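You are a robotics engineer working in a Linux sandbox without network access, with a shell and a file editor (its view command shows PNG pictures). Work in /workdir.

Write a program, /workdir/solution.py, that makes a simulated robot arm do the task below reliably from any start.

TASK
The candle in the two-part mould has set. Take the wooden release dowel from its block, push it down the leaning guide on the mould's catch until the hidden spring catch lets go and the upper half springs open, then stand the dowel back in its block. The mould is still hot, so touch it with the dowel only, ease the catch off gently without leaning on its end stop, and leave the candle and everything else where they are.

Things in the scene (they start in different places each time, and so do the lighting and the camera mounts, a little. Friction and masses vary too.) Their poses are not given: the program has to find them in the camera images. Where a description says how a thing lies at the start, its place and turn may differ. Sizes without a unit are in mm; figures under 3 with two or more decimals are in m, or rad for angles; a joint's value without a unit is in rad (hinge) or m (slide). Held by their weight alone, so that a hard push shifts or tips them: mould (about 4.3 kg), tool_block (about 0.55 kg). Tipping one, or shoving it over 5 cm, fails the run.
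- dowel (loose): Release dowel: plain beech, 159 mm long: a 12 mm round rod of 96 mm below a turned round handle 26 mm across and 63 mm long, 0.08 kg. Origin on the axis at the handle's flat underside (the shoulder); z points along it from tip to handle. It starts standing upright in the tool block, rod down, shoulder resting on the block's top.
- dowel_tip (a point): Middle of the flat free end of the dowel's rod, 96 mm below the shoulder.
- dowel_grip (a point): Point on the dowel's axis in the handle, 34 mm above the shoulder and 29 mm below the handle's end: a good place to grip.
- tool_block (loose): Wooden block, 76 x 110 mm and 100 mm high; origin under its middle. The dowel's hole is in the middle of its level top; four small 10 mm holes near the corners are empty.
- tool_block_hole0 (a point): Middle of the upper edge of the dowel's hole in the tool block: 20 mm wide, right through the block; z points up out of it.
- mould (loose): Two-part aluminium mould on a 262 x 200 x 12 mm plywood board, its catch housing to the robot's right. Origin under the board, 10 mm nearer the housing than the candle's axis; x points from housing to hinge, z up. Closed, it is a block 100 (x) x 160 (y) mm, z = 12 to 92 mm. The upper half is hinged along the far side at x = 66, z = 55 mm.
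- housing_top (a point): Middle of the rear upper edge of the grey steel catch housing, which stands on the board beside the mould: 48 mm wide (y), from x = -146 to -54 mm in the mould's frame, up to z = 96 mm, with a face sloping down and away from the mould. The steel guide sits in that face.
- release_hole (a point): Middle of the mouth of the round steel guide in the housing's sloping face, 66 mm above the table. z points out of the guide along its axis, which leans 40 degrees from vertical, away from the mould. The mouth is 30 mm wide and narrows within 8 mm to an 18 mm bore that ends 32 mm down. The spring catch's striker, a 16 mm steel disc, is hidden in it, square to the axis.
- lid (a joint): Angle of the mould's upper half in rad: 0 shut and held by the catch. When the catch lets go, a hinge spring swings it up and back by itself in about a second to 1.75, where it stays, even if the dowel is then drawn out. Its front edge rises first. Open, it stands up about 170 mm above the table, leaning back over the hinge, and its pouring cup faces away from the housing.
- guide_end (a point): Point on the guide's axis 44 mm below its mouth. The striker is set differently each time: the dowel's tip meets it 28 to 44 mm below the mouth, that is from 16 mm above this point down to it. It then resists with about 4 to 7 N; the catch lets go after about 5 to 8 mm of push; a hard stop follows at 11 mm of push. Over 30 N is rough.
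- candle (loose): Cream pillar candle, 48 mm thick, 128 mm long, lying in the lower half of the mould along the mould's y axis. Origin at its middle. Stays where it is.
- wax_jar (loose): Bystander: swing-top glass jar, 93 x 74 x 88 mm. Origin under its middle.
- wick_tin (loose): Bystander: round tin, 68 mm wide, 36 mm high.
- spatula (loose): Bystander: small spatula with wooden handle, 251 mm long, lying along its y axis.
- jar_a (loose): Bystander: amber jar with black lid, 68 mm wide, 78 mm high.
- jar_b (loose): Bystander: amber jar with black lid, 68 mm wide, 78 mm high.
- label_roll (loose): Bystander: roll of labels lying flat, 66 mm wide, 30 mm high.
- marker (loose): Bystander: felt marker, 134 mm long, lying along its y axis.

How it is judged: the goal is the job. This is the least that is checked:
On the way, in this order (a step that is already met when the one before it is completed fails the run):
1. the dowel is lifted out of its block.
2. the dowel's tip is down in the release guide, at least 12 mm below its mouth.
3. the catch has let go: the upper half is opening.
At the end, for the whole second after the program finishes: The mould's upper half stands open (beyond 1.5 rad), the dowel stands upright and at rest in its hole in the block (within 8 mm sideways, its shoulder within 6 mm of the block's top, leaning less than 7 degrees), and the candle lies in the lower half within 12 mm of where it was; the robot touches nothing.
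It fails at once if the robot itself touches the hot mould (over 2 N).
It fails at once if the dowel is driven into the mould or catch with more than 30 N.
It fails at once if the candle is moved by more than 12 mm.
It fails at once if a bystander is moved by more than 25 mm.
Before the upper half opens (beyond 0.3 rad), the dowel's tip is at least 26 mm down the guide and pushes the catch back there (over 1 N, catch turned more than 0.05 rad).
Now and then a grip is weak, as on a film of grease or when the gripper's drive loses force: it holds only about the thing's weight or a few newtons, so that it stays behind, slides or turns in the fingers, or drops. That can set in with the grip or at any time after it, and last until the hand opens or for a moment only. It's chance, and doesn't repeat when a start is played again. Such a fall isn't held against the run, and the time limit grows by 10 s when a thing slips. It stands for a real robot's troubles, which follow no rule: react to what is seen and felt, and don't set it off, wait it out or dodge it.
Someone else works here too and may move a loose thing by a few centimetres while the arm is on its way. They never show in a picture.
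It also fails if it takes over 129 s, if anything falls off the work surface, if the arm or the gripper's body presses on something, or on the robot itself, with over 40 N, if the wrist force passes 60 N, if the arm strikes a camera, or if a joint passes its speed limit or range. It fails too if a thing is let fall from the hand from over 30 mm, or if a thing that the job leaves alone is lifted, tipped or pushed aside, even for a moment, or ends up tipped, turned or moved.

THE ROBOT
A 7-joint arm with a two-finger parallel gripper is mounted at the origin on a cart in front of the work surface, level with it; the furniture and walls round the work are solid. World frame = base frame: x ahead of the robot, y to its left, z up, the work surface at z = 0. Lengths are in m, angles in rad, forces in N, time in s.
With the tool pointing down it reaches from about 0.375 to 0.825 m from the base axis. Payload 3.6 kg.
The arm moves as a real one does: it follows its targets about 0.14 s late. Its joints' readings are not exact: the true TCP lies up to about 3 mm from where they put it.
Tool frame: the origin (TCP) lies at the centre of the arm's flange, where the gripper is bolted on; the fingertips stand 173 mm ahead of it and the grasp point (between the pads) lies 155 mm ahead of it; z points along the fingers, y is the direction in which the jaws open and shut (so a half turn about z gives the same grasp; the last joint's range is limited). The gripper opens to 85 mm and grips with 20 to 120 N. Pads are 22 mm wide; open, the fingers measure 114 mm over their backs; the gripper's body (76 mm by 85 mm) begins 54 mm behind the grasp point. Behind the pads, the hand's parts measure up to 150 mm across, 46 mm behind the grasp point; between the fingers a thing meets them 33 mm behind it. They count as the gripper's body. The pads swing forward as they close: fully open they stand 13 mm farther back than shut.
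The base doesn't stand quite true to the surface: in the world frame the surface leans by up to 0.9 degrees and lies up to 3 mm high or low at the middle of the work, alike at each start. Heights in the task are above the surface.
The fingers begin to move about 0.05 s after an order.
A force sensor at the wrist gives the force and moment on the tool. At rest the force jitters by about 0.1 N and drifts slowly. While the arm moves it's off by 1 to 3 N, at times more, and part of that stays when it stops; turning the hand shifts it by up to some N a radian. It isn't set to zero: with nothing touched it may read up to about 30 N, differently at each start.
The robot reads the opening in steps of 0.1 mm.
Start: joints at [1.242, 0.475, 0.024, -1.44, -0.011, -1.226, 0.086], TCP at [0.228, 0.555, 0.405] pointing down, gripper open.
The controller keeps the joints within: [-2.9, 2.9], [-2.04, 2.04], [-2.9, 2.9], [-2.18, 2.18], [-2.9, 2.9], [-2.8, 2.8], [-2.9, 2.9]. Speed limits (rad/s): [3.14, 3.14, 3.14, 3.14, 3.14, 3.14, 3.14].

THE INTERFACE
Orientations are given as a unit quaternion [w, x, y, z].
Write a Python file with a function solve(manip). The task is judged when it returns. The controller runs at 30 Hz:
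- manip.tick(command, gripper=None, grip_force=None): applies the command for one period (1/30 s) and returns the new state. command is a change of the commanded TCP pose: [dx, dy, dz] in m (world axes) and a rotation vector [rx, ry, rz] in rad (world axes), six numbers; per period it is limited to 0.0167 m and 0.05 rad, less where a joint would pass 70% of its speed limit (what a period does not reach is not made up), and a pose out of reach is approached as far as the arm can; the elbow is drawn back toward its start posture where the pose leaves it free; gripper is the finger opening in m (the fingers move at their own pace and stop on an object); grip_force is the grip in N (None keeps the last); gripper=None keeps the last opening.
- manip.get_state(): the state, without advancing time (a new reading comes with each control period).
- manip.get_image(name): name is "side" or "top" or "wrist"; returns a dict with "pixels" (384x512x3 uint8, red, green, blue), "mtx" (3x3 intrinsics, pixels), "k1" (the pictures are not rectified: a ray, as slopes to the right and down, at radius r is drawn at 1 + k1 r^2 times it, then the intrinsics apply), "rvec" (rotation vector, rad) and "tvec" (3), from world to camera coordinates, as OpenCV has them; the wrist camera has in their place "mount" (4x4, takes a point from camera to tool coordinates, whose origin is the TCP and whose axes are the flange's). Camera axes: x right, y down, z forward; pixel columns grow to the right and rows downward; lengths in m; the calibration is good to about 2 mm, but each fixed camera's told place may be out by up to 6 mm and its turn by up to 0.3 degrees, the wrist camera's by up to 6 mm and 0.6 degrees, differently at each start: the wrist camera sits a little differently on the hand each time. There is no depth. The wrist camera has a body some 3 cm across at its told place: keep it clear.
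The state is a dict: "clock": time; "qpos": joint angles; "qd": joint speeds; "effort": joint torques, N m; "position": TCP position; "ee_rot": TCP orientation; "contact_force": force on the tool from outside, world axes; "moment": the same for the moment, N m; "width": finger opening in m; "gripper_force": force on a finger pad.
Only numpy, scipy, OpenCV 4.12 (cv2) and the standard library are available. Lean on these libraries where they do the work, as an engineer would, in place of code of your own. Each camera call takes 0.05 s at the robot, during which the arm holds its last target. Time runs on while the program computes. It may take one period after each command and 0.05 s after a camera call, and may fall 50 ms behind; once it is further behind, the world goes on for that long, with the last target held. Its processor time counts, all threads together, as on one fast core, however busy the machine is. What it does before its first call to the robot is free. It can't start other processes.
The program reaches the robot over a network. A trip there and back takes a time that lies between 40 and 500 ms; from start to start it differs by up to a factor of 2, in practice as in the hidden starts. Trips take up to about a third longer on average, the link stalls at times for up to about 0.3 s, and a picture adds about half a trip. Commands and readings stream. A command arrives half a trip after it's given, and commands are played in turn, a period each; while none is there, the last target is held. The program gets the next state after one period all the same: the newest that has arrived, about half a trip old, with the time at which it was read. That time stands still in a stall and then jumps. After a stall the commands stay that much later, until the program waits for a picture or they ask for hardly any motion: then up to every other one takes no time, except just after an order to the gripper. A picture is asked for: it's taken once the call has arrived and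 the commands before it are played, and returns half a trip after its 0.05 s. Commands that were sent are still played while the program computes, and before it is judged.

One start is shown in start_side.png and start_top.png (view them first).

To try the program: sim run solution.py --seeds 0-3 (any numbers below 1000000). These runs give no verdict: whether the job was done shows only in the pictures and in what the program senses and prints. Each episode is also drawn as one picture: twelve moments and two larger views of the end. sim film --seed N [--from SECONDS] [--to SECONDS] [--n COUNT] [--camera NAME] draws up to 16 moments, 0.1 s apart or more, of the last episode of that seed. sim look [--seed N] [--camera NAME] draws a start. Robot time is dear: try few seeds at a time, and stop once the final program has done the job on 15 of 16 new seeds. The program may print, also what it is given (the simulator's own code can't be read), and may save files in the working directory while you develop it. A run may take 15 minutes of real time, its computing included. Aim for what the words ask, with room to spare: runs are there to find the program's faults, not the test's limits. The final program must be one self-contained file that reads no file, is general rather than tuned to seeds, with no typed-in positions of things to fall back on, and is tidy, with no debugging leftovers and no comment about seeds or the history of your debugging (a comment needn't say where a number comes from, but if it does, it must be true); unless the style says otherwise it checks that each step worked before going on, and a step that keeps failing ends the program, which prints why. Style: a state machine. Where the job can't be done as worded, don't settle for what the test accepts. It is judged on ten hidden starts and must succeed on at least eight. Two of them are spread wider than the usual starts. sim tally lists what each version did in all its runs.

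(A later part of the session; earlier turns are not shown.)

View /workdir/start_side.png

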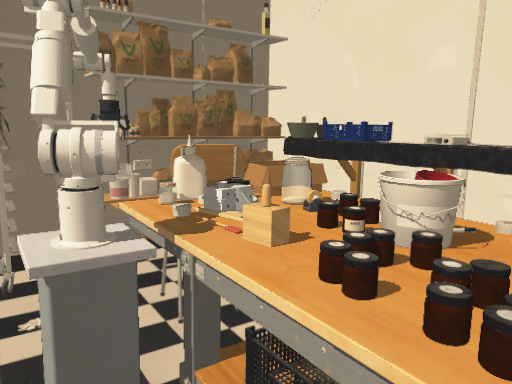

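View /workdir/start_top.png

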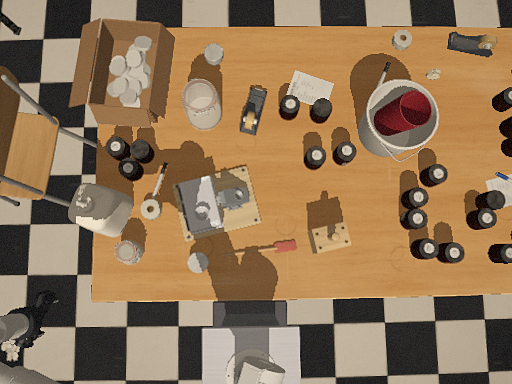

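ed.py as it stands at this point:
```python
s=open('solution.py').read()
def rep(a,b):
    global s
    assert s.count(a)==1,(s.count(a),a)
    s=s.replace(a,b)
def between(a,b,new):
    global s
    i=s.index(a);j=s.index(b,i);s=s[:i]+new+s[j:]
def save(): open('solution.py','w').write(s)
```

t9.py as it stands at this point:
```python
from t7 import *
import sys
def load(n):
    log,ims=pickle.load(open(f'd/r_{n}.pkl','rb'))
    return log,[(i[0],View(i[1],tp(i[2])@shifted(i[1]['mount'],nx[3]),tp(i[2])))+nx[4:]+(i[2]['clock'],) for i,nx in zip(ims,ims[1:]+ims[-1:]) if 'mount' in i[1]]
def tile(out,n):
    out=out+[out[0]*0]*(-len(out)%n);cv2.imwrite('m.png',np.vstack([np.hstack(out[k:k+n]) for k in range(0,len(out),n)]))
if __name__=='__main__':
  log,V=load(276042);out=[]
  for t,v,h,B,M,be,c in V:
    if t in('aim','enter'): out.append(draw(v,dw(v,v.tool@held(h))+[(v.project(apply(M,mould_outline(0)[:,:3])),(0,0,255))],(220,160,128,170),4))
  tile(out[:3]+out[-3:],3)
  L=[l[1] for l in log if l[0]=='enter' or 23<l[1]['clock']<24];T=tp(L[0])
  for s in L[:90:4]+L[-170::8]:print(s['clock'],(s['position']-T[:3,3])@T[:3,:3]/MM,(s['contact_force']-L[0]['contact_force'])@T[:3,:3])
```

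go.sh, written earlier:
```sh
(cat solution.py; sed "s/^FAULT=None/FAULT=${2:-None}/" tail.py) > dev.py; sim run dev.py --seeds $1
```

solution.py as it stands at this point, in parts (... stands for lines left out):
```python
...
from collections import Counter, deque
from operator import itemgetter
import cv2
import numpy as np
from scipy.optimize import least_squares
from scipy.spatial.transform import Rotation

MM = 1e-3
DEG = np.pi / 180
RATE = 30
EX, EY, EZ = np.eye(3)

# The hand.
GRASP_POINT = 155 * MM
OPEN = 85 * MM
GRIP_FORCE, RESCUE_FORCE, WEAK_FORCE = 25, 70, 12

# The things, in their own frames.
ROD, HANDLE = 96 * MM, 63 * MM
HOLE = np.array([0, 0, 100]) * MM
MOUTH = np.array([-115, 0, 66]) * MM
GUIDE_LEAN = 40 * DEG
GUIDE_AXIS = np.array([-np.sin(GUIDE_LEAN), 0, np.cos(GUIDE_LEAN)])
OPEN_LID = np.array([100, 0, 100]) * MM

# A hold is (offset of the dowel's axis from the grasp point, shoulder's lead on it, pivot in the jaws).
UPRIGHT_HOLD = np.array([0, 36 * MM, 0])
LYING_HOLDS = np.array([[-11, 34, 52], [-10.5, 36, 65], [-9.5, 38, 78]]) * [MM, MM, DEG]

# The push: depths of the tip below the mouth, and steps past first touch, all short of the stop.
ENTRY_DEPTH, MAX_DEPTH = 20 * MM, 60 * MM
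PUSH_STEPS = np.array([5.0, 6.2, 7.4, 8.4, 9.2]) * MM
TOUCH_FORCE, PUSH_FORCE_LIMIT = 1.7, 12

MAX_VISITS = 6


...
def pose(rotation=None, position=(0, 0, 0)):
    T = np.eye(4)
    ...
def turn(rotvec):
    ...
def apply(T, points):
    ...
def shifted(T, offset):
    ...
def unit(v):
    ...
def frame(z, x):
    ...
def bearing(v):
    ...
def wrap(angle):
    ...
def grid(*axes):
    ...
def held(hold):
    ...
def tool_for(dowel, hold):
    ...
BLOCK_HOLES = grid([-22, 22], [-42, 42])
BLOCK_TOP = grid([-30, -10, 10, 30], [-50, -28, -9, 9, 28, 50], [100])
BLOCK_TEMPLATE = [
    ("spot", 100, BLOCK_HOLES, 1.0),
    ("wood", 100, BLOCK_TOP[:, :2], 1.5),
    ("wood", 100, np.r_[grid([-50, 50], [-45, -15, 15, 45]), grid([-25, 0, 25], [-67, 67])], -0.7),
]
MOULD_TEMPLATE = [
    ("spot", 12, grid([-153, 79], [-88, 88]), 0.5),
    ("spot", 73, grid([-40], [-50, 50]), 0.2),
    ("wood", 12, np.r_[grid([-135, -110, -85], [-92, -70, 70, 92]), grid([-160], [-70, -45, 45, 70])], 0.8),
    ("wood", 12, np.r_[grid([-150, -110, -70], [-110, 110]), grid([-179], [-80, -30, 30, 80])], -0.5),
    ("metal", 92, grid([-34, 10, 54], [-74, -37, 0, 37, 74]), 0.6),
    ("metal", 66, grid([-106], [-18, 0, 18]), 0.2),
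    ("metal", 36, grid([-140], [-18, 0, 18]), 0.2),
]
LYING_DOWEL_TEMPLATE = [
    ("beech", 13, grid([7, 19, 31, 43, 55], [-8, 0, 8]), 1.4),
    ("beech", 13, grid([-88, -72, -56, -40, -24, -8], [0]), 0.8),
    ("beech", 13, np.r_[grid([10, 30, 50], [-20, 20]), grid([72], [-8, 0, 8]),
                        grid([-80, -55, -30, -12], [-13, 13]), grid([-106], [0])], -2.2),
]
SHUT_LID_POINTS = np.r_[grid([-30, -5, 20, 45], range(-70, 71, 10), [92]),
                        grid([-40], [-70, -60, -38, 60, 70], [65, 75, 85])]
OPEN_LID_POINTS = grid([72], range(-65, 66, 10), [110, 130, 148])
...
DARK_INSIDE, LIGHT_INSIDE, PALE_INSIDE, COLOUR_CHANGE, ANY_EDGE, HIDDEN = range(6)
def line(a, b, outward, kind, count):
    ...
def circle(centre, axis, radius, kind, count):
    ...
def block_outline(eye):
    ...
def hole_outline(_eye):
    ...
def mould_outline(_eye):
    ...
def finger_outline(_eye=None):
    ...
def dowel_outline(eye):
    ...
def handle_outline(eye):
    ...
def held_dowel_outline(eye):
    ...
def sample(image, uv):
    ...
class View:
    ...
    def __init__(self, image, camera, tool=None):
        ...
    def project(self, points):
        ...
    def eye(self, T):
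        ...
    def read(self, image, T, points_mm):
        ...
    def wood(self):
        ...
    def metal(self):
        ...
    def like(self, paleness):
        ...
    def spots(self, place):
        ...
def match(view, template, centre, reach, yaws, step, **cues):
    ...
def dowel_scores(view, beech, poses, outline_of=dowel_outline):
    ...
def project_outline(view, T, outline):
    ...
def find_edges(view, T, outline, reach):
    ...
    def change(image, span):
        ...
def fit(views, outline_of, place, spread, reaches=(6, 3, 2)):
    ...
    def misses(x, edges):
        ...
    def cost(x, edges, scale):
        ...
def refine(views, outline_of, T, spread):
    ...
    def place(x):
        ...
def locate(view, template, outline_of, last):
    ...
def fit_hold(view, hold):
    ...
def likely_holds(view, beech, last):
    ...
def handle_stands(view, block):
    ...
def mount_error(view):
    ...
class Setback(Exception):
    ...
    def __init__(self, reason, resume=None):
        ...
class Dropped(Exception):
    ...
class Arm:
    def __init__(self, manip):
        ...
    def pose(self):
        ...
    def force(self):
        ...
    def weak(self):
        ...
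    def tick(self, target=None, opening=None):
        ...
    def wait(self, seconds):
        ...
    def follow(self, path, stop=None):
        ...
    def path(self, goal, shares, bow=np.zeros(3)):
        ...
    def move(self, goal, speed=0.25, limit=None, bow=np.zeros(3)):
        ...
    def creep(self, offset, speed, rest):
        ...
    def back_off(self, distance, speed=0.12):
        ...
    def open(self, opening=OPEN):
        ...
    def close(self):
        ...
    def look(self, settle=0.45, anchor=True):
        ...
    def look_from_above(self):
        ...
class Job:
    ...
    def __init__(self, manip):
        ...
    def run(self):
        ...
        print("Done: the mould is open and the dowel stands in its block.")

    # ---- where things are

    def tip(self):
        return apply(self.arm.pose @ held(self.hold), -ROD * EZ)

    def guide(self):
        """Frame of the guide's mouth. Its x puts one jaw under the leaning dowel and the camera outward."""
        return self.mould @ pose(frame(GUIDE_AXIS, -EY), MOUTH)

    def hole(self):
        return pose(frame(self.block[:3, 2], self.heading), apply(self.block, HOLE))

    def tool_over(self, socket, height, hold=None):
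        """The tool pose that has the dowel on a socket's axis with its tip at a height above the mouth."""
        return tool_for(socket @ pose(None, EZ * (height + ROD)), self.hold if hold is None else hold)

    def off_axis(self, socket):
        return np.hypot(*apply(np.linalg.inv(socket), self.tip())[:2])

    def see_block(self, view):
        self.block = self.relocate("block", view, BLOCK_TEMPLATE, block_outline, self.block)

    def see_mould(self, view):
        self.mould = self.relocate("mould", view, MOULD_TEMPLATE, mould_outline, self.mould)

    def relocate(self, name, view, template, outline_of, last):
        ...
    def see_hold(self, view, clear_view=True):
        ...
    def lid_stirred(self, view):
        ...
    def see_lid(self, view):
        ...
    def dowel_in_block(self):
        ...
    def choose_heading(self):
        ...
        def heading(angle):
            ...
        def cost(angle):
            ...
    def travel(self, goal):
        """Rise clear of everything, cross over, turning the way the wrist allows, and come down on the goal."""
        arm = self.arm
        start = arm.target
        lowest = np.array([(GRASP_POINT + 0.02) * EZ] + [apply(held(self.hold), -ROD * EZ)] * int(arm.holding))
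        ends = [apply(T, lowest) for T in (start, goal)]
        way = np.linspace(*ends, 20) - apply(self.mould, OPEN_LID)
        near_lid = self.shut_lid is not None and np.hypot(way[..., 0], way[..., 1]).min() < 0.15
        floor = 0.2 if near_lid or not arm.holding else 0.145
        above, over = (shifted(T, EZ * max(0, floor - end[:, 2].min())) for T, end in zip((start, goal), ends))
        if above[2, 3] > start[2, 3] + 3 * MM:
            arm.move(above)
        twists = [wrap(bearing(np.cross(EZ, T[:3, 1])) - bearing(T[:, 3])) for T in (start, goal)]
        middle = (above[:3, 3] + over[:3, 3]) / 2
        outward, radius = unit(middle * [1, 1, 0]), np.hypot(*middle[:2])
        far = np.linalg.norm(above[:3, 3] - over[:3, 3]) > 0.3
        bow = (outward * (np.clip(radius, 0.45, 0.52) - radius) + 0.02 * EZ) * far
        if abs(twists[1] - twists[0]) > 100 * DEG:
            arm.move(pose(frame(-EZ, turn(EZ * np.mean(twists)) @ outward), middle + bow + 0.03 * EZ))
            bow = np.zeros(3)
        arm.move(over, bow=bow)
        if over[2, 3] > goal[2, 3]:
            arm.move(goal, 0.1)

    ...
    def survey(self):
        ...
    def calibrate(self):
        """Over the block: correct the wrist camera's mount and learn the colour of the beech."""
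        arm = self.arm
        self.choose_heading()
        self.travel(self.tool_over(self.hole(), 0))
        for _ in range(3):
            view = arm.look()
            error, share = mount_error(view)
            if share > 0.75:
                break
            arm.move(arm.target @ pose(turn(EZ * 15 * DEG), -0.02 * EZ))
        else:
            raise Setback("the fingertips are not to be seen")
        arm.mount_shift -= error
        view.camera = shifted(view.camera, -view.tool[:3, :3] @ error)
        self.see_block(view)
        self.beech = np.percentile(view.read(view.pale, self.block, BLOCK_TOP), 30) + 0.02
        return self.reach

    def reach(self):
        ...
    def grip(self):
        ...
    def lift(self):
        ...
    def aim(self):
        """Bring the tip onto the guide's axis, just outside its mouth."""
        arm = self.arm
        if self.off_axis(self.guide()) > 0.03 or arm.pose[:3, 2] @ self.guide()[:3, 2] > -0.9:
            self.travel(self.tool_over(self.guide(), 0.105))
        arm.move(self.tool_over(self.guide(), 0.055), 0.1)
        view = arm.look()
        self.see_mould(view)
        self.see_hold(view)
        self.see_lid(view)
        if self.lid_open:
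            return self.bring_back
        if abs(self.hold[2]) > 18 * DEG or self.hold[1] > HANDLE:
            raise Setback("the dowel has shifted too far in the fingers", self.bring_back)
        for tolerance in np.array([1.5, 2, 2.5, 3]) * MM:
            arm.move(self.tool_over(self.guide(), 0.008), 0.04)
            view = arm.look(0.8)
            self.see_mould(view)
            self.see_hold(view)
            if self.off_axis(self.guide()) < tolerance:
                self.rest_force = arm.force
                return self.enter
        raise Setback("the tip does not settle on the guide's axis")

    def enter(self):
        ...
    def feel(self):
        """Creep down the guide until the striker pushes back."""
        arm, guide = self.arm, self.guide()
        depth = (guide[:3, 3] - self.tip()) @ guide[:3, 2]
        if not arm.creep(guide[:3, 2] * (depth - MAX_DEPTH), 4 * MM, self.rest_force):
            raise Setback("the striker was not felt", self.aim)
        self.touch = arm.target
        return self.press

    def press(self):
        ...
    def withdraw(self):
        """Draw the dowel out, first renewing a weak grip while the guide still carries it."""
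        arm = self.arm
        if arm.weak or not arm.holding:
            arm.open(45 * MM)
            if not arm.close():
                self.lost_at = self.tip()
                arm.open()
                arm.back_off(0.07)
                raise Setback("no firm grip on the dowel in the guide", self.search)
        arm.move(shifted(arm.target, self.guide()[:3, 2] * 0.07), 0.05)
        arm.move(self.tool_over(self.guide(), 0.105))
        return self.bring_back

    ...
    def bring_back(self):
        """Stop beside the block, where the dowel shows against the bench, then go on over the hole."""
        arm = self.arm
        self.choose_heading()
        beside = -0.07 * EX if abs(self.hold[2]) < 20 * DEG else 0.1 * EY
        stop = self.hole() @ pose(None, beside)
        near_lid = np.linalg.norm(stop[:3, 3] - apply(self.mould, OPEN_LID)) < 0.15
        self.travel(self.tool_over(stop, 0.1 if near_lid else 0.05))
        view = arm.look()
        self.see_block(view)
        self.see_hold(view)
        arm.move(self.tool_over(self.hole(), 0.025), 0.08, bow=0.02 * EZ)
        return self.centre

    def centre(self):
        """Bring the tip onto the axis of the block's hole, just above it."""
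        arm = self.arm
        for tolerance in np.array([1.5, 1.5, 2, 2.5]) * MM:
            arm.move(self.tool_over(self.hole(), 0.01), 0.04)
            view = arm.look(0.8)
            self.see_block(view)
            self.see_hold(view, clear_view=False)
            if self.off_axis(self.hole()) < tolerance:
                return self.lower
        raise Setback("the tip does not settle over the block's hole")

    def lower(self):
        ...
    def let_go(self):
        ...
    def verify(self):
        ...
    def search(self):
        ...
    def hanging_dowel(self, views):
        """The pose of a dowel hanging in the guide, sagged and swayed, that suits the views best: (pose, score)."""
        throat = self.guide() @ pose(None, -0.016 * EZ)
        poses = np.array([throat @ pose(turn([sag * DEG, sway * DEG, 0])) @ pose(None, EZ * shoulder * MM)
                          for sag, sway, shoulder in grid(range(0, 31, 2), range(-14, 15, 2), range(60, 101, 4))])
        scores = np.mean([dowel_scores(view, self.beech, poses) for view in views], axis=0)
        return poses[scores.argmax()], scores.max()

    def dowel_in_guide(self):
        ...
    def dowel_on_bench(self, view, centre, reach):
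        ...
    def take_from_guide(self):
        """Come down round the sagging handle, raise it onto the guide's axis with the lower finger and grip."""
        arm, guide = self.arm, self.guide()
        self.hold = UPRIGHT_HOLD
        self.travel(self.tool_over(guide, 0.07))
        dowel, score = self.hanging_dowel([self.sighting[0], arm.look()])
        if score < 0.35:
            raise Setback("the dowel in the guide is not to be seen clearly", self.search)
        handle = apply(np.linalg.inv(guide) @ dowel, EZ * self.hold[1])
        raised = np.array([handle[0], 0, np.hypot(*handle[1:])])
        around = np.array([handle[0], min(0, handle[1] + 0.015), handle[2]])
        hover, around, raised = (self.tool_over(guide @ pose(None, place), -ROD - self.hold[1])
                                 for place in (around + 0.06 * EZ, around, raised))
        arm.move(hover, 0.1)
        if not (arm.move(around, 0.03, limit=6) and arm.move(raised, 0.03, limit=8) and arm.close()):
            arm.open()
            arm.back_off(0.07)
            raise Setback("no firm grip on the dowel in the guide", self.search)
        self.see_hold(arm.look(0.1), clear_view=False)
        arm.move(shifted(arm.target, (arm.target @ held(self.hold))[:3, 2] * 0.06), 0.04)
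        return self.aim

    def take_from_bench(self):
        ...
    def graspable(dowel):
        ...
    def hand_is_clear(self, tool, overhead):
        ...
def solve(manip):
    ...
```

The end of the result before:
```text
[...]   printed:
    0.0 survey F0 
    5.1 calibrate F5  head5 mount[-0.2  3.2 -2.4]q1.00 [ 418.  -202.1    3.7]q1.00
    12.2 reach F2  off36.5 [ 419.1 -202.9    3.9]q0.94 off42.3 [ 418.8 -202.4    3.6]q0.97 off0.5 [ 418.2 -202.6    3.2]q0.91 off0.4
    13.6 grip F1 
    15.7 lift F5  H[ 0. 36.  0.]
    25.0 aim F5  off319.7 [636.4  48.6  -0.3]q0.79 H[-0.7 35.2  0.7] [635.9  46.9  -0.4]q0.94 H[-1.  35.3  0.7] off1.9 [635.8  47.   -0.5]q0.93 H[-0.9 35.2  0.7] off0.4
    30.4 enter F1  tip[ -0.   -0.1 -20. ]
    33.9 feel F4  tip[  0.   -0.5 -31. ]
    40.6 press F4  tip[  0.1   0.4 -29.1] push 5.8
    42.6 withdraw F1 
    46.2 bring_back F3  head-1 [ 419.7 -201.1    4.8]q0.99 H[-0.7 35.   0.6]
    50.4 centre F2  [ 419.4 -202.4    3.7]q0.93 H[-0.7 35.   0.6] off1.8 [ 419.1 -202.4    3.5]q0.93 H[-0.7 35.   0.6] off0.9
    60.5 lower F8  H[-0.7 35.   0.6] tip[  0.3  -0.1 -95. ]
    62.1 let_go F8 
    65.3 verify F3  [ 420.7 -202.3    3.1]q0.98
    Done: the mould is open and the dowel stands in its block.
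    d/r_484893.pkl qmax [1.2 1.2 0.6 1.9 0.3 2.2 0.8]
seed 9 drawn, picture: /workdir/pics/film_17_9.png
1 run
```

```bash
cd /workdir; python3 - <<'E'
from ed import *
between("        beside = -0.07","        return self.centre\n",'''        hole, sideways = self.hole(), abs(self.hold[2]) > 30 * DEG
        if sideways:
            stop = pose(frame(-EZ, self.heading), apply(hole, [-0.03, 0.1, 0.31]))
        else:
            beside = hole @ pose(None, -0.07 * EX)
            near_lid = np.linalg.norm(beside[:3, 3] - apply(self.mould, OPEN_LID)) < 0.15
            stop = self.tool_over(beside, 0.1 if near_lid else 0.05)
        self.travel(stop)
        view = arm.look()
        self.see_block(view)
        self.see_hold(view)
        if sideways:
            self.travel(self.tool_over(self.hole(), 0.06))
        else:
            arm.move(self.tool_over(self.hole(), 0.025), 0.08, bow=0.02 * EZ)
''')
rep('''            view = arm.look(0.8)
            self.see_block(view)
''','''            view = arm.look(0.8)
            if self.hold[2] < TIP_IN_VIEW_PIVOT:
                self.see_block(view)
''')
rep("\n# The push:","TIP_IN_VIEW_PIVOT = 56 * DEG\n\n# The push:")
rep('''            self.travel(self.tool_over(self.guide(), 0.105))
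        arm.move(self.tool_over(self.guide(), 0.055), 0.1)
''','''            self.travel(self.tool_over(self.guide(), STANDOFF))
        else:
            arm.move(self.tool_over(self.guide(), STANDOFF), 0.05)
''')
rep('''        arm.move(shifted(arm.target, self.guide()[:3, 2] * 0.07), 0.05)
        arm.move(self.tool_over(self.guide(), 0.105))
''','''        arm.move(shifted(arm.target, self.guide()[:3, 2] * (self.depth() + STANDOFF)), 0.05)
''')
rep('''        arm, guide = self.arm, self.guide()
        depth = (guide[:3, 3] - self.tip()) @ guide[:3, 2]
        if not arm.creep(guide[:3, 2] * (depth - MAX_DEPTH)''','''        arm = self.arm
        if not arm.creep(self.guide()[:3, 2] * (self.depth() - MAX_DEPTH)''')
rep('''    def see_block(self''','''    def depth(self):
        """How far the tip is down the guide."""
        return -apply(np.linalg.inv(self.guide()), self.tip())[2]

    def see_block(self''')
rep('''# The push: depths of the tip below the mouth, and steps past first touch, all short of the stop.
''','''# The push: the tip's distances from the mouth, and steps past first touch, all short of the stop.
STANDOFF = 55 * MM
''')
save()
from t9 import *
S=[l[1] for f in glob.glob('d/r_*') for l in pickle.load(open(f,'rb'))[0][::20]]
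T=np.array([tp(s) for s in S]);q=np.array([s['qpos'][3] for s in S])
r=least_squares(lambda x:np.linalg.norm(T[:,:3,3]-x[0]*T[:,:3,2]-x[1]*EZ,axis=1)-np.sqrt(x[2]**2+x[3]**2+2*x[2]*x[3]*np.cos(q+x[4])),[.1,.25,.5,.45,0]);print(r.x*1e3,abs(r.fun).max())
for x,y,a in((.68,-.04,110),(.72,-.08,115),(.72,-.08,90),(.45,.2,60),(.45,0,60)):
    G=pose(turn(EZ*a*DEG),[x,y,0])@pose(frame(GUIDE_AXIS,-EY),MOUTH)
    print([np.linalg.norm(apply(G,EZ*(.287+r.x[0]+d))-r.x[1]*EZ) for d in(.055,-.05)])
E
sh go.sh 8 "('bring_back',80,.04,15)"
```

```text
[140.49 253.21 448.43 448.55 -30.22] 0.023234209678440476
[np.float64(0.9527452656032056), np.float64(0.8919364471032338)]
[np.float64(1.0291681056150888), np.float64(0.9657229423128211)]
[np.float64(0.898239407685562), np.float64(0.8487226464754802)]
[np.float64(0.34340669034941684), np.float64(0.3097982492940236)]
[np.float64(0.47455255177444805), np.float64(0.42410702413076784)]
seed 8: ran (88.85 s, 1.06 s of it while the program computed)
  peaks (forces smoothed over 0.04 s; joint_speed as a share of its limit): {'wrist_N': 18.05, 'joint_speed': 0.44}
  printed:
    0.0 survey F0 
    4.0 calibrate F10  head4 mount[-1.6 -1.2 -2.9]q1.00 [481.1 212.8  -2.5]q1.00
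    9.0 reach F2  off1.9 [482.3 213.6  -2.1]q0.98 off1.8 [481.6 213.3  -3.6]q0.90 off0.4
    10.2 grip F1 
    12.4 lift F4  H[ 0. 36.  0.]
    19.9 aim F4  off317.1 [476.1 -28.4   0.1]q0.92 H[-0.7 36.9  0.2] [476.4 -28.1   0.8]q0.94 H[-0.8 37.   0.3] off0.6
    25.2 enter F1  tip[  0.   0. -20.]
    30.0 feel F4  tip[ -0.   -0.2 -35.9]
    36.7 press F4  tip[ -0.1   0.4 -34. ] push 5.9
    38.5 withdraw F1 
    43.1 bring_back F4 WEAK20 head4 FAULT
    bring_back: the dowel slipped out of the fingers
    50.4 search F9  [482.1 213.   -4.9]q0.91 bench True [371.8 319.4  12.8][-34.5  93.6   7.5]
    66.4 take_from_bench F8  bench True [365.5 322.2   8.6][-32.6  94.3   6.2] bench True [366.3 323.1  13.4][-34.5  93.5   7.6] clear False clear False clear True
    71.2 bring_back F4  head-36 [482.  213.1  -3.9]q0.98 H[-9.4 39.6 77.5]
    74.1 centre F2  H[-9.4 39.6 77.5] off0.3
    81.6 lower F18  H[-9.4 39.6 77.5] tip[ -3.1  -0.5 -86.8]
    83.1 let_go F10 
    87.1 verify F10  [482.  213.6  -3.6]q0.90
    Done: the mould is open and the dowel stands in its block.
    d/r_614016.pkl qmax [1.2 1.1 0.6 1.9 0.7 2.1 2.4]
seed 8 drawn, picture: /workdir/pics/film_18_8.png
1 run
```

```bash
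cd /workdir; cat > kin.py <<'E'
from t9 import *
S=[l[1] for f in glob.glob('d/r_*') for l in pickle.load(open(f,'rb'))[0][::30]]
T=np.array([tp(s) for s in S]);Q=np.array([s['qpos'] for s in S])
AX=[EZ,EY,EZ,-EY,EZ,-EY,EZ]
R=[np.tile(np.eye(3),(len(Q),1,1))]
for i,a in enumerate(AX):R.append(R[-1]@Rotation.from_rotvec(Q[:,i:i+1]*a).as_matrix())
E=R[-1].transpose(0,2,1)@T[:,:3,:3];print(E.mean(0),E.std(0).max())
cols=[(0,2),(1,0),(1,1),(2,2),(3,0),(3,1),(4,0),(4,2),(5,0),(5,1),(6,0),(6,2)]
A=np.stack([R[i][:,:,k] for i,k in cols],-1).reshape(-1,len(cols));x=np.linalg.lstsq(A,T[:,:3,3].ravel())[0]
print(list(zip(cols,(x*1e3).round(1).tolist())),abs(A@x-T[:,:3,3].ravel()).max())
log,_=pickle.load(open('d/r_484893.pkl','rb'))
for l in [l for l in log if l[0] in('aim','enter','withdraw')][::20]:print(l[0],l[1]['qpos'],l[1]['position'])
E
python3 kin.py
```

```text
[[-1. -0. -0.]
 [ 0. -1.  0.]
 [-0.  0.  1.]] 3.5145776061136216e-15
[((0, 2), 247.8), ((1, 0), 0.0), ((1, 1), 70.9), ((2, 2), 488.7), ((3, 0), 0.0), ((3, 1), -60.7), ((4, 0), -0.0), ((4, 2), 396.0), ((5, 0), 0.0), ((5, 1), -55.8), ((6, 0), -0.0), ((6, 2), 143.1)] 2.1371793224034263e-15
aim [-0.25  0.23 -0.11 -1.76  0.02 -1.15 -0.45] [ 0.42 -0.2   0.42]
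aim [-0.25  0.23 -0.11 -1.75  0.02 -1.17 -0.45] [ 0.42 -0.2   0.43]
aim [-0.28  0.21 -0.09 -1.74  0.09 -1.24 -0.5 ] [ 0.42 -0.19  0.43]
aim [-0.44  0.59  0.11 -1.23  0.34 -1.61 -0.6 ] [ 0.58 -0.22  0.41]
aim [-0.44  1.17  0.6  -0.15  0.1  -2.18 -0.33] [ 0.75 -0.27  0.37]
aim [-0.5   1.05  0.51 -0.56  0.19 -1.91 -0.39] [ 0.74 -0.24  0.33]
aim [-0.5   1.04  0.51 -0.57  0.19 -1.9  -0.39] [ 0.74 -0.24  0.33]
aim [-0.55  0.98  0.47 -0.78  0.24 -1.76 -0.43] [ 0.72 -0.25  0.31]
aim [-0.57  0.95  0.44 -0.89  0.27 -1.68 -0.46] [ 0.7  -0.25  0.29]
aim [-0.57  0.95  0.44 -0.89  0.27 -1.68 -0.46] [ 0.7  -0.25  0.29]
aim [-0.57  0.95  0.44 -0.89  0.27 -1.69 -0.46] [ 0.7  -0.25  0.29]
enter [-0.57  0.95  0.44 -0.88  0.26 -1.69 -0.46] [ 0.7  -0.25  0.29]
enter [-0.57  0.95  0.44 -0.88  0.26 -1.69 -0.46] [ 0.7  -0.25  0.29]
enter [-0.57  0.95  0.44 -0.9   0.27 -1.67 -0.46] [ 0.7  -0.25  0.29]
enter [-0.57  0.95  0.43 -0.92  0.27 -1.65 -0.47] [ 0.69 -0.24  0.28]
enter [-0.56  0.94  0.43 -0.95  0.28 -1.63 -0.47] [ 0.69 -0.24  0.27]
enter [-0.56  0.94  0.43 -0.96  0.28 -1.62 -0.47] [ 0.69 -0.23  0.27]
enter [-0.56  0.94  0.42 -0.96  0.28 -1.62 -0.47] [ 0.69 -0.23  0.27]
withdraw [-0.55  0.94  0.42 -0.98  0.28 -1.6  -0.48] [ 0.69 -0.23  0.26]
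withdraw [-0.57  0.95  0.43 -0.9   0.27 -1.67 -0.46] [ 0.7  -0.25  0.28]
withdraw [-0.58  0.96  0.45 -0.79  0.25 -1.77 -0.44] [ 0.7  -0.27  0.32]
```

```bash
cd /workdir; for s in $(seq 40 99); do sim look --seed $s --camera top; done | tail -1; cat > t12.py <<'E'
from t9 import *
ims=[pickle.load(open(f,'rb'))[1][0][1] for f in glob.glob('d/r_*')]
ref=ims[0];cam=np.linalg.inv(pose(turn(ref['rvec']),ref['tvec']));sift=cv2.SIFT_create();k0,d0=sift.detectAndCompute(ref['pixels'],None);R=[]
for seed,i in list(zip(range(8),range(1,9)))+list(zip(range(8,40),range(11,43)))+list(zip(range(40,100),range(51,111))):
    a=cv2.imread(f'pics/look_{i}.png')[...,::-1].copy();k,d=sift.detectAndCompute(a,None)
    m=[p for p,q in cv2.BFMatcher().knnMatch(d,d0,2) if p.distance<.75*q.distance]
    H,_=cv2.findHomography(np.array([k[p.queryIdx].pt for p in m]),np.array([k0[p.trainIdx].pt for p in m]),cv2.RANSAC,3)
    v=View({**ref,'pixels':cv2.warpPerspective(a,H,(512,384),flags=cv2.INTER_CUBIC)},cam);c=np.array([.56,0,0])
    M,sm=match(v,MOULD_TEMPLATE,c,(.28,.4),np.arange(20,161,2)*DEG,.004);B,sb=match(v,BLOCK_TEMPLATE,c,(.3,.55),np.arange(0,180,5)*DEG,.0025)
    G=M@pose(frame(GUIDE_AXIS,-EY),MOUTH)
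    R.append([seed,*M[:2,3],bearing(M[:,0])/DEG,sm,*B[:2,3],sb]+[np.linalg.norm(apply(G,EZ*(.43+d))-.248*EZ) for d in(.055,-.05)])
R=np.array(R);R=R[R[:,-2].argsort()];np.set_printoptions(precision=3);print(R[:7]);print(R[-10:]);print(R.min(0),R.max(0))
E
python3 t12.py
```

```text
picture: /workdir/pics/look_110.png
[[79.     0.5    0.088 70.     2.187  0.35   0.323  2.238  0.509  0.465]
 [30.     0.536  0.128 72.     2.294  0.548 -0.158  2.367  0.526  0.488]
 [42.     0.548  0.112 70.     2.348  0.615 -0.182  2.414  0.53   0.493]
 [26.     0.512  0.088 74.     2.348  0.54   0.297  2.368  0.543  0.499]
 [21.     0.564  0.144 74.     2.175  0.603 -0.212  2.429  0.553  0.518]
 [92.     0.548  0.044 72.     2.296  0.608 -0.328  2.412  0.583  0.54 ]
 [15.     0.584  0.068 72.     2.243  0.593 -0.352  2.418  0.595  0.557]]
[[ 38.      0.612  -0.044  96.      2.18    0.438  -0.395   2.386   0.829   0.771]
 [ 19.      0.612  -0.028  98.      2.323   0.518   0.247   2.282   0.83    0.773]
 [ 74.      0.648   0.004  96.      2.273   0.493  -0.198   2.32    0.832   0.779]
 [ 46.      0.656   0.016  96.      2.216   0.385   0.295   2.419   0.833   0.781]
 [  3.      0.664  -0.044  90.      2.294   0.435  -0.255   2.398   0.836   0.784]
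 [ 80.      0.588  -0.108  94.      2.303   0.423   0.318   2.41    0.838   0.778]
 [ 84.      0.576  -0.028 106.      2.292   0.5    -0.32    2.453   0.842   0.779]
 [ 60.      0.564  -0.012 110.      2.287   0.395   0.26    2.464   0.843   0.778]
 [ 75.      0.628   0.004 102.      2.319   0.463  -0.185   2.361   0.849   0.791]
 [ 58.      0.592  -0.04  106.      2.184   0.475   0.255   2.38    0.862   0.799]]
[ 0.     0.468 -0.132 70.     1.686  0.35  -0.42   2.163  0.509  0.465] [ 99.      0.672   0.216 110.      2.443   0.615   0.383   2.5     0.862   0.799]
```

```bash
cd /workdir; python3 - <<'E'
from ed import *
rep("# The hand.\n","# The arm and the hand.\nSHOULDER, WRIST_LENGTH = 0.248 * EZ, 0.143\nEASY_STRETCH = 0.47, 0.82\n")
between("    def guide(self):","    def hole(self)",'''    def guide(self):
        """The way into the guide, as a frame at its mouth whose x puts one jaw under the leaning dowel.

        Where the arm would be nearly straight or folded, it leans a little within the rod's play in the bore.
        """
        guide = self.mould @ pose(frame(GUIDE_AXIS, -EY), MOUTH)
        wrist = apply(guide, EZ * (ROD + UPRIGHT_HOLD[1] + GRASP_POINT + WRIST_LENGTH))
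        stretch = np.linalg.norm(wrist - SHOULDER)
        lean = np.clip((np.clip(stretch, *EASY_STRETCH) - stretch) / 0.35, -5 * DEG, 5 * DEG)
        return guide @ pose(turn(EY * lean), -MID_BORE * EZ) @ pose(None, MID_BORE * EZ)

''')
rep("GUIDE_LEAN = 40","MID_BORE = 16 * MM\nGUIDE_LEAN = 40")
rep("-0.016 * EZ","-MID_BORE * EZ")
save()
E
echo 'print(R[R[:,4].argsort()[:2]],R[R[:,6].argsort()[-2:]],R[R[:,2].argmax()])' >> t12.py; python3 t12.py | tail -3; sh go.sh 58,79
```

```text
[[82.     0.64  -0.016 74.     1.686  0.52  -0.318  2.337  0.7    0.66 ]
 [22.     0.62   0.08  96.     1.73   0.47  -0.177  2.484  0.772  0.722]] [[ 63.      0.528  -0.06   96.      2.166   0.44    0.335   2.291   0.774   0.711]
 [ 41.      0.6     0.04  104.      2.357   0.373   0.383   2.285   0.819   0.761]] [ 94.      0.492   0.216 104.      2.212   0.35   -0.395   2.336   0.655   0.604]
seed 58: ran (66.78 s, 0.9 s of it while the program computed)
  peaks (forces smoothed over 0.04 s; joint_speed as a share of its limit): {'wrist_N': 10.58, 'joint_speed': 0.4}
  printed:
    0.0 survey F0 
    3.9 calibrate F4  head8 mount[ 2.9 -1.3 -1.2]q1.00 [480.5 255.5  -2.4]q0.98
    9.1 reach F2  off4.9 [481.6 256.5  -2.4]q0.98 off2.0 [481.1 256.2  -3.9]q0.86 off0.2
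    10.4 grip F1 
    12.5 lift F3  H[ 0. 36.  0.]
    22.5 aim F3  off372.4 [592.8 -37.1   1.2]q0.96 H[ 0.1 36.3  0.1] [592.7 -37.7   1.5]q0.93 H[ 0.1 36.4  0.2] off1.6 [592.7 -37.9   1.8]q0.91 H[ 0.1 36.4  0.2] off0.1
    27.9 enter F1  tip[  0.1   0.2 -20.4]
    31.0 feel F3  tip[ -0.1  -0.4 -29.3]
    38.0 press F4  tip[  0.1   0.7 -27. ] push 5.9
    39.7 withdraw F1 
    45.9 bring_back F4  head18 [482.1 259.1  -2.5]q0.99 H[-0.2 36.4  0.1]
    50.2 centre F3  [481.6 256.9  -3.7]q0.94 H[-0.2 36.4  0.1] off2.1 [481.2 256.5  -3.9]q0.93 H[-0.2 36.4  0.1] off1.3
    60.2 lower F8  H[-0.2 36.4  0.1] tip[  0.1  -0.  -94.7]
    61.7 let_go F8 
    64.9 verify F2  [480.7 256.9  -3.4]q0.95
    Done: the mould is open and the dowel stands in its block.
    d/r_797529.pkl qmax [1.2 1.1 0.6 1.8 0.4 2.2 0.7]
seed 79: ran (69.13 s, 0.87 s of it while the program computed)
  peaks (forces smoothed over 0.04 s; joint_speed as a share of its limit): {'wrist_N': 14.35, 'joint_speed': 0.45}
  printed:
    0.0 survey F0 
    3.7 calibrate F4  head23 mount[-4.5 -0.3  1. ]q1.00 [355.6 318.5  -3.2]q0.94
    9.2 reach F2  off5.5 [355.9 318.2  -3. ]q0.92 off0.4 [355.7 317.7  -4.4]q0.83 off0.4
    10.6 grip F2 
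    12.8 lift F4  H[ 0. 36.  0.]
    20.3 aim F3  off325.7 [500.2  90.8   2.3]q0.94 H[-0.4 37.   0. ] [500.   91.1   1.6]q0.90 H[-0.6 37.2  0.4] off1.1
    25.9 enter F1  tip[ -0.2  -0.2 -20.3]
    32.7 feel F4  tip[  0.2  -0.1 -44.3]
    40.2 press F4  tip[ -3.2   1.4 -46.7] push 6.0
    42.3 withdraw F7 
    47.2 bring_back F3  head22 [354.6 320.7  -4.6]q1.00 H[-0.5 37.  -0.1]
    51.7 centre F3  [355.5 318.8  -4.4]q0.89 H[-0.5 37.  -0.1] off3.7 [355.  318.3  -4.3]q0.86 H[-0.5 37.  -0.1] off0.8
    62.3 lower F9  H[-0.5 37.  -0.1] tip[  0.2   0.  -95.4]
    63.9 let_go F9 
    67.3 verify F3  [354.7 317.8  -4.5]q0.89
    Done: the mould is open and the dowel stands in its block.
    d/r_991851.pkl qmax [1.2 0.5 0.5 2.  0.8 1.4 0.7]
seed 58 drawn, picture: /workdir/pics/film_20_58.png
seed 79 drawn, picture: /workdir/pics/film_20_79.png
2 run
```

```bash
cd /workdir; cat > t13.py <<'E'
from t9 import *
log,_=pickle.load(open(f'd/r_{sys.argv[1]}.pkl','rb'));L=[l for l in log if float(sys.argv[2])<l[1]['clock']<float(sys.argv[3])];T=tp(L[0][1])
np.set_printoptions(precision=3)
for n,s,_ in L[::int(sys.argv[4])]:print(n,s['clock'],((s['position']-T[:3,3])@T[:3,:3]/MM).round(1),((s['contact_force']-L[0][1]['contact_force'])@T[:3,:3]).round(1),s['qpos'],round(s['gripper_force']),s['width'])
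E
python3 t13.py 991851 31 42 3
```

```text
feel 31.025 [0. 0. 0.] [0. 0. 0.] [-0.629  0.452  0.131 -1.94   0.744 -1.054 -0.661] 25 0.02538
feel 31.1333 [ 0.  -0.   0.4] [0.2 0.  0.1] [-0.629  0.452  0.131 -1.941  0.744 -1.053 -0.662] 25 0.02538
feel 31.2167 [ 0.  -0.   0.8] [-0.  -0.1  0.2] [-0.629  0.452  0.132 -1.941  0.745 -1.052 -0.662] 25 0.02538
feel 31.3333 [0.  0.  1.2] [-0.3 -0.2  0.2] [-0.628  0.453  0.132 -1.941  0.745 -1.051 -0.662] 25 0.02538
feel 31.4417 [ 0.  -0.   1.7] [-0.  -0.1  0.2] [-0.628  0.453  0.132 -1.942  0.746 -1.05  -0.662] 25 0.02538
feel 31.525 [0. 0. 2.] [ 0.  -0.  -0.2] [-0.628  0.454  0.132 -1.942  0.746 -1.049 -0.662] 25 0.02538
feel 31.6417 [ 0.  -0.   2.4] [-0.2 -0.2  0.3] [-0.627  0.454  0.133 -1.943  0.746 -1.048 -0.663] 25 0.02538
feel 31.6833 [0.  0.  2.6] [-0.4 -0.1  0.1] [-0.627  0.454  0.133 -1.943  0.747 -1.048 -0.663] 25 0.02538
feel 31.8333 [0.  0.  3.2] [-0.2  0.1  0.3] [-0.627  0.455  0.133 -1.943  0.747 -1.046 -0.663] 25 0.02538
feel 31.9417 [ 0.  -0.   3.6] [-0.1 -0.   0. ] [-0.626  0.455  0.133 -1.944  0.748 -1.045 -0.663] 25 0.02538
feel 32.0417 [0. 0. 4.] [-0.3  0.  -0. ] [-0.626  0.456  0.134 -1.944  0.748 -1.044 -0.664] 25 0.02538
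feel 32.1417 [0.  0.  4.4] [-0.  -0.2 -0.1] [-0.626  0.456  0.134 -1.944  0.748 -1.043 -0.664] 25 0.02538
feel 32.2417 [ 0.  -0.   4.8] [ 0.1 -0.1  0.2] [-0.625  0.457  0.134 -1.945  0.749 -1.043 -0.664] 25 0.02538
feel 32.3333 [0.  0.  5.1] [ 0.1 -0.2  0.1] [-0.625  0.457  0.134 -1.945  0.749 -1.042 -0.664] 25 0.02538
feel 32.4083 [0.1 0.  5.4] [ 0.1 -0.5 -1.1] [-0.625  0.457  0.134 -1.945  0.749 -1.041 -0.665] 25 0.02538
feel 32.5417 [0.1 0.1 5.6] [-0.3 -0.7 -2.7] [-0.625  0.458  0.134 -1.946  0.75  -1.04  -0.665] 25 0.02538
feel 32.6417 [0.1 0.1 6.1] [-0.4 -0.7 -3.4] [-0.624  0.458  0.135 -1.946  0.75  -1.039 -0.665] 25 0.02538
feel 32.7083 [0.1 0.1 6.4] [-0.3 -0.9 -3.7] [-0.624  0.458  0.135 -1.946  0.751 -1.038 -0.665] 25 0.02538
press 32.8417 [0.1 0.1 7. ] [-0.6 -0.5 -4. ] [-0.624  0.459  0.135 -1.947  0.751 -1.037 -0.666] 25 0.02538
press 32.9417 [0.1 0.1 7.4] [-0.4 -0.5 -4.1] [-0.623  0.46   0.136 -1.947  0.752 -1.036 -0.666] 25 0.02538
press 33.0 [0.1 0.1 7.6] [-0.4 -0.6 -4.1] [-0.623  0.46   0.136 -1.948  0.752 -1.036 -0.666] 25 0.02538
press 33.0667 [0.1 0.1 7.9] [-0.5 -0.6 -4.2] [-0.623  0.46   0.136 -1.948  0.752 -1.035 -0.666] 25 0.02538
press 33.225 [0.1 0.1 8.3] [-0.5 -0.2 -4. ] [-0.623  0.461  0.136 -1.948  0.752 -1.034 -0.666] 25 0.02538
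press 33.3083 [0.1 0.1 8.3] [-0.2 -0.2 -4.2] [-0.623  0.461  0.136 -1.948  0.752 -1.034 -0.666] 25 0.02538
press 33.4 [-0.2 -0.1  8.3] [ 0.5  0.5 -3.7] [-0.623  0.461  0.136 -1.948  0.752 -1.036 -0.665] 25 0.02538
press 33.5417 [-0.6 -0.1  8.1] [ 0.6  0.  -3.5] [-0.623  0.461  0.136 -1.948  0.751 -1.04  -0.664] 25 0.02538
press 33.6417 [-0.6 -0.1  8. ] [ 0.6  0.  -3.6] [-0.623  0.461  0.136 -1.948  0.751 -1.04  -0.664] 25 0.02538
press 33.7417 [-0.6 -0.1  8. ] [ 0.5 -0.3 -3.8] [-0.623  0.461  0.136 -1.948  0.751 -1.04  -0.664] 25 0.02538
press 33.8417 [-0.3  0.2  8.1] [-0.6 -1.  -3.7] [-0.623  0.461  0.136 -1.948  0.751 -1.037 -0.665] 25 0.02538
press 33.925 [-0.   0.4  8.1] [-1.  -0.2 -3.9] [-0.623  0.461  0.136 -1.948  0.751 -1.034 -0.666] 25 0.02538
press 34.875 [ 0.3 -0.2  9.9] [ 0.2  0.8 -4.6] [-0.621  0.462  0.137 -1.949  0.755 -1.029 -0.667] 26 0.02538
press 34.9667 [ 0.3 -0.2 10. ] [ 0.4  1.2 -4.6] [-0.621  0.462  0.137 -1.95   0.755 -1.029 -0.667] 25 0.02538
press 35.0833 [ 0.3 -0.2 10.1] [ 0.5  1.1 -4.7] [-0.621  0.462  0.137 -1.95   0.755 -1.029 -0.667] 25 0.02538
press 35.1583 [ 0.3 -0.2 10.1] [ 0.4  1.  -4.9] [-0.621  0.462  0.137 -1.95   0.755 -1.029 -0.667] 25 0.02538
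press 35.275 [ 0.3 -0.2 10.1] [ 0.3  1.1 -5. ] [-0.621  0.462  0.137 -1.95   0.755 -1.029 -0.667] 25 0.02538
press 35.3833 [ 0.2 -0.2 10.1] [ 0.5  1.1 -4.9] [-0.621  0.462  0.137 -1.95   0.755 -1.029 -0.667] 25 0.02538
press 35.4917 [ 0.2 -0.1 10.2] [ 0.5  1.  -4.7] [-0.621  0.462  0.137 -1.95   0.755 -1.029 -0.667] 25 0.02538
press 35.5667 [ 0.2 -0.1 10.2] [ 0.4  1.  -4.6] [-0.621  0.462  0.137 -1.95   0.755 -1.029 -0.667] 25 0.02538
press 35.65 [ 0.2 -0.1 10.2] [ 0.5  0.9 -4.7] [-0.621  0.462  0.137 -1.95   0.755 -1.029 -0.667] 25 0.02538
press 35.7833 [ 0.2 -0.2 10.6] [ 0.5  1.  -5.1] [-0.62   0.463  0.137 -1.95   0.755 -1.028 -0.668] 25 0.02538
press 35.875 [ 0.2 -0.2 11. ] [ 0.7  0.9 -5.6] [-0.62   0.463  0.138 -1.95   0.756 -1.028 -0.668] 26 0.02538
press 36.85 [ 0.1 -0.2 11.4] [ 0.8  1.3 -5.6] [-0.619  0.464  0.138 -1.951  0.756 -1.027 -0.668] 26 0.02538
press 36.9333 [ 0.1 -0.2 11.4] [ 0.9  1.1 -5.6] [-0.619  0.464  0.138 -1.951  0.756 -1.027 -0.668] 26 0.02538
press 37.05 [ 0.1 -0.2 11.4] [ 0.7  1.1 -5.7] [-0.619  0.464  0.138 -1.951  0.756 -1.027 -0.668] 26 0.02538
press 37.15 [ 0.1 -0.2 11.4] [ 0.9  1.2 -5.5] [-0.619  0.464  0.138 -1.951  0.756 -1.027 -0.668] 26 0.02538
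press 37.2417 [ 0.1 -0.2 11.4] [ 0.9  1.1 -5.4] [-0.619  0.464  0.138 -1.951  0.756 -1.027 -0.668] 26 0.02538
press 37.3417 [ 0.1 -0.2 11.4] [ 1.   1.2 -5.5] [-0.619  0.464  0.138 -1.951  0.756 -1.027 -0.668] 26 0.02538
press 37.4417 [ 0.1 -0.2 11.4] [ 0.8  1.1 -5.7] [-0.619  0.464  0.138 -1.951  0.756 -1.027 -0.668] 26 0.02538
press 37.55 [ 0.1 -0.2 11.4] [ 0.9  0.8 -5.6] [-0.619  0.464  0.138 -1.951  0.756 -1.027 -0.668] 26 0.02538
press 38.5167 [ 0.1 -0.2 11.4] [ 0.9  1.1 -5.8] [-0.619  0.464  0.138 -1.951  0.756 -1.027 -0.668] 26 0.02538
press 38.6333 [ 0.1 -0.2 11.4] [ 0.9  1.  -5.6] [-0.619  0.464  0.138 -1.951  0.756 -1.027 -0.668] 26 0.02538
press 38.7333 [ 0.1 -0.2 11.4] [ 0.9  0.9 -5.5] [-0.619  0.464  0.138 -1.951  0.756 -1.027 -0.668] 26 0.02538
press 38.8417 [ 0.1 -0.2 11.4] [ 0.9  1.4 -5.5] [-0.619  0.464  0.138 -1.951  0.756 -1.027 -0.668] 26 0.02538
press 38.8833 [ 0.1 -0.3 11.4] [ 1.3  1.2 -5.4] [-0.619  0.464  0.138 -1.951  0.756 -1.027 -0.668] 26 0.02538
press 39.0417 [ 0.1 -0.3 11.4] [ 1.   1.2 -5.5] [-0.619  0.464  0.138 -1.951  0.756 -1.027 -0.668] 26 0.02538
press 39.0667 [ 0.1 -0.3 11.4] [ 1.   1.2 -5.4] [-0.619  0.464  0.138 -1.951  0.756 -1.027 -0.668] 26 0.02538
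press 39.2167 [ 0.1 -0.3 11.4] [ 0.9  1.2 -5.4] [-0.619  0.464  0.138 -1.951  0.756 -1.027 -0.668] 26 0.02538
press 40.175 [-0.9 -0.1  8.9] [ 2.8  1.6 -4.3] [-0.622  0.462  0.136 -1.948  0.751 -1.042 -0.664] 26 0.02538
withdraw 40.275 [-0.9 -0.1  8.9] [ 2.9  1.8 -4.5] [-0.622  0.462  0.136 -1.948  0.751 -1.042 -0.664] 26 0.02538
withdraw 40.375 [-0.9 -0.1  8.9] [ 2.7  1.7 -4.4] [-0.622  0.462  0.136 -1.948  0.751 -1.042 -0.664] 26 0.02538
withdraw 40.4833 [-0.9 -0.1  8.9] [ 2.8  1.9 -4.3] [-0.622  0.462  0.136 -1.948  0.751 -1.042 -0.664] 26 0.02538
withdraw 40.5833 [-0.9 -0.1  8.9] [ 2.8  1.7 -4.2] [-0.622  0.462  0.136 -1.948  0.751 -1.042 -0.664] 26 0.02538
withdraw 40.6583 [-0.9 -0.1  8.9] [ 2.7  1.7 -4.2] [-0.622  0.462  0.136 -1.948  0.751 -1.042 -0.664] 26 0.02538
withdraw 40.7833 [-0.9 -0.1  8.9] [ 2.6  1.8 -4.3] [-0.622  0.462  0.136 -1.948  0.751 -1.042 -0.664] 26 0.02538
withdraw 40.85 [-0.9 -0.1  8.9] [ 2.9  1.8 -4.4] [-0.622  0.462  0.136 -1.948  0.751 -1.042 -0.664] 26 0.02538
withdraw 40.95 [-0.9 -0.1  8.9] [ 2.8  1.6 -4.3] [-0.622  0.462  0.136 -1.948  0.751 -1.042 -0.664] 26 0.02538
withdraw 41.0333 [-1.  -0.1  8.8] [ 2.9  1.9 -4.2] [-0.622  0.462  0.136 -1.948  0.751 -1.042 -0.664] 26 0.02538
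withdraw 41.1583 [-1.  -0.1  7.7] [ 2.7  2.1 -3.6] [-0.623  0.461  0.135 -1.947  0.75  -1.045 -0.664] 26 0.02538
withdraw 41.275 [-1.  -0.2  5. ] [2.6 2.4 1.2] [-0.626  0.458  0.134 -1.945  0.747 -1.051 -0.662] 26 0.02538
withdraw 41.3167 [-0.9 -0.3  3.3] [2.3 1.9 1.3] [-0.627  0.456  0.133 -1.943  0.745 -1.054 -0.661] 25 0.02538
withdraw 41.4833 [-0.7 -0.6 -5.4] [ 1.4  1.2 -0.3] [-0.634  0.446  0.129 -1.935  0.737 -1.071 -0.656] 25 0.02538
withdraw 41.5833 [ -0.6  -0.6 -12. ] [0.7 1.1 0.4] [-0.64   0.439  0.126 -1.929  0.731 -1.085 -0.653] 25 0.02538
withdraw 41.675 [ -0.6  -0.6 -19.1] [-0.3  0.1  0.6] [-0.647  0.432  0.123 -1.922  0.725 -1.1   -0.649] 25 0.02538
withdraw 41.775 [ -0.5  -0.5 -27.6] [-0.2  0.2  0.5] [-0.655  0.423  0.119 -1.913  0.717 -1.119 -0.644] 25 0.02538
withdraw 41.8833 [ -0.4  -0.4 -37.4] [-0.4 -0.2 -0. ] [-0.664  0.414  0.115 -1.902  0.708 -1.14  -0.639] 25 0.02538
withdraw 41.9667 [ -0.4  -0.3 -45.2] [-0.7  0.1  0.6] [-0.671  0.408  0.111 -1.892  0.701 -1.158 -0.634] 25 0.02538
```

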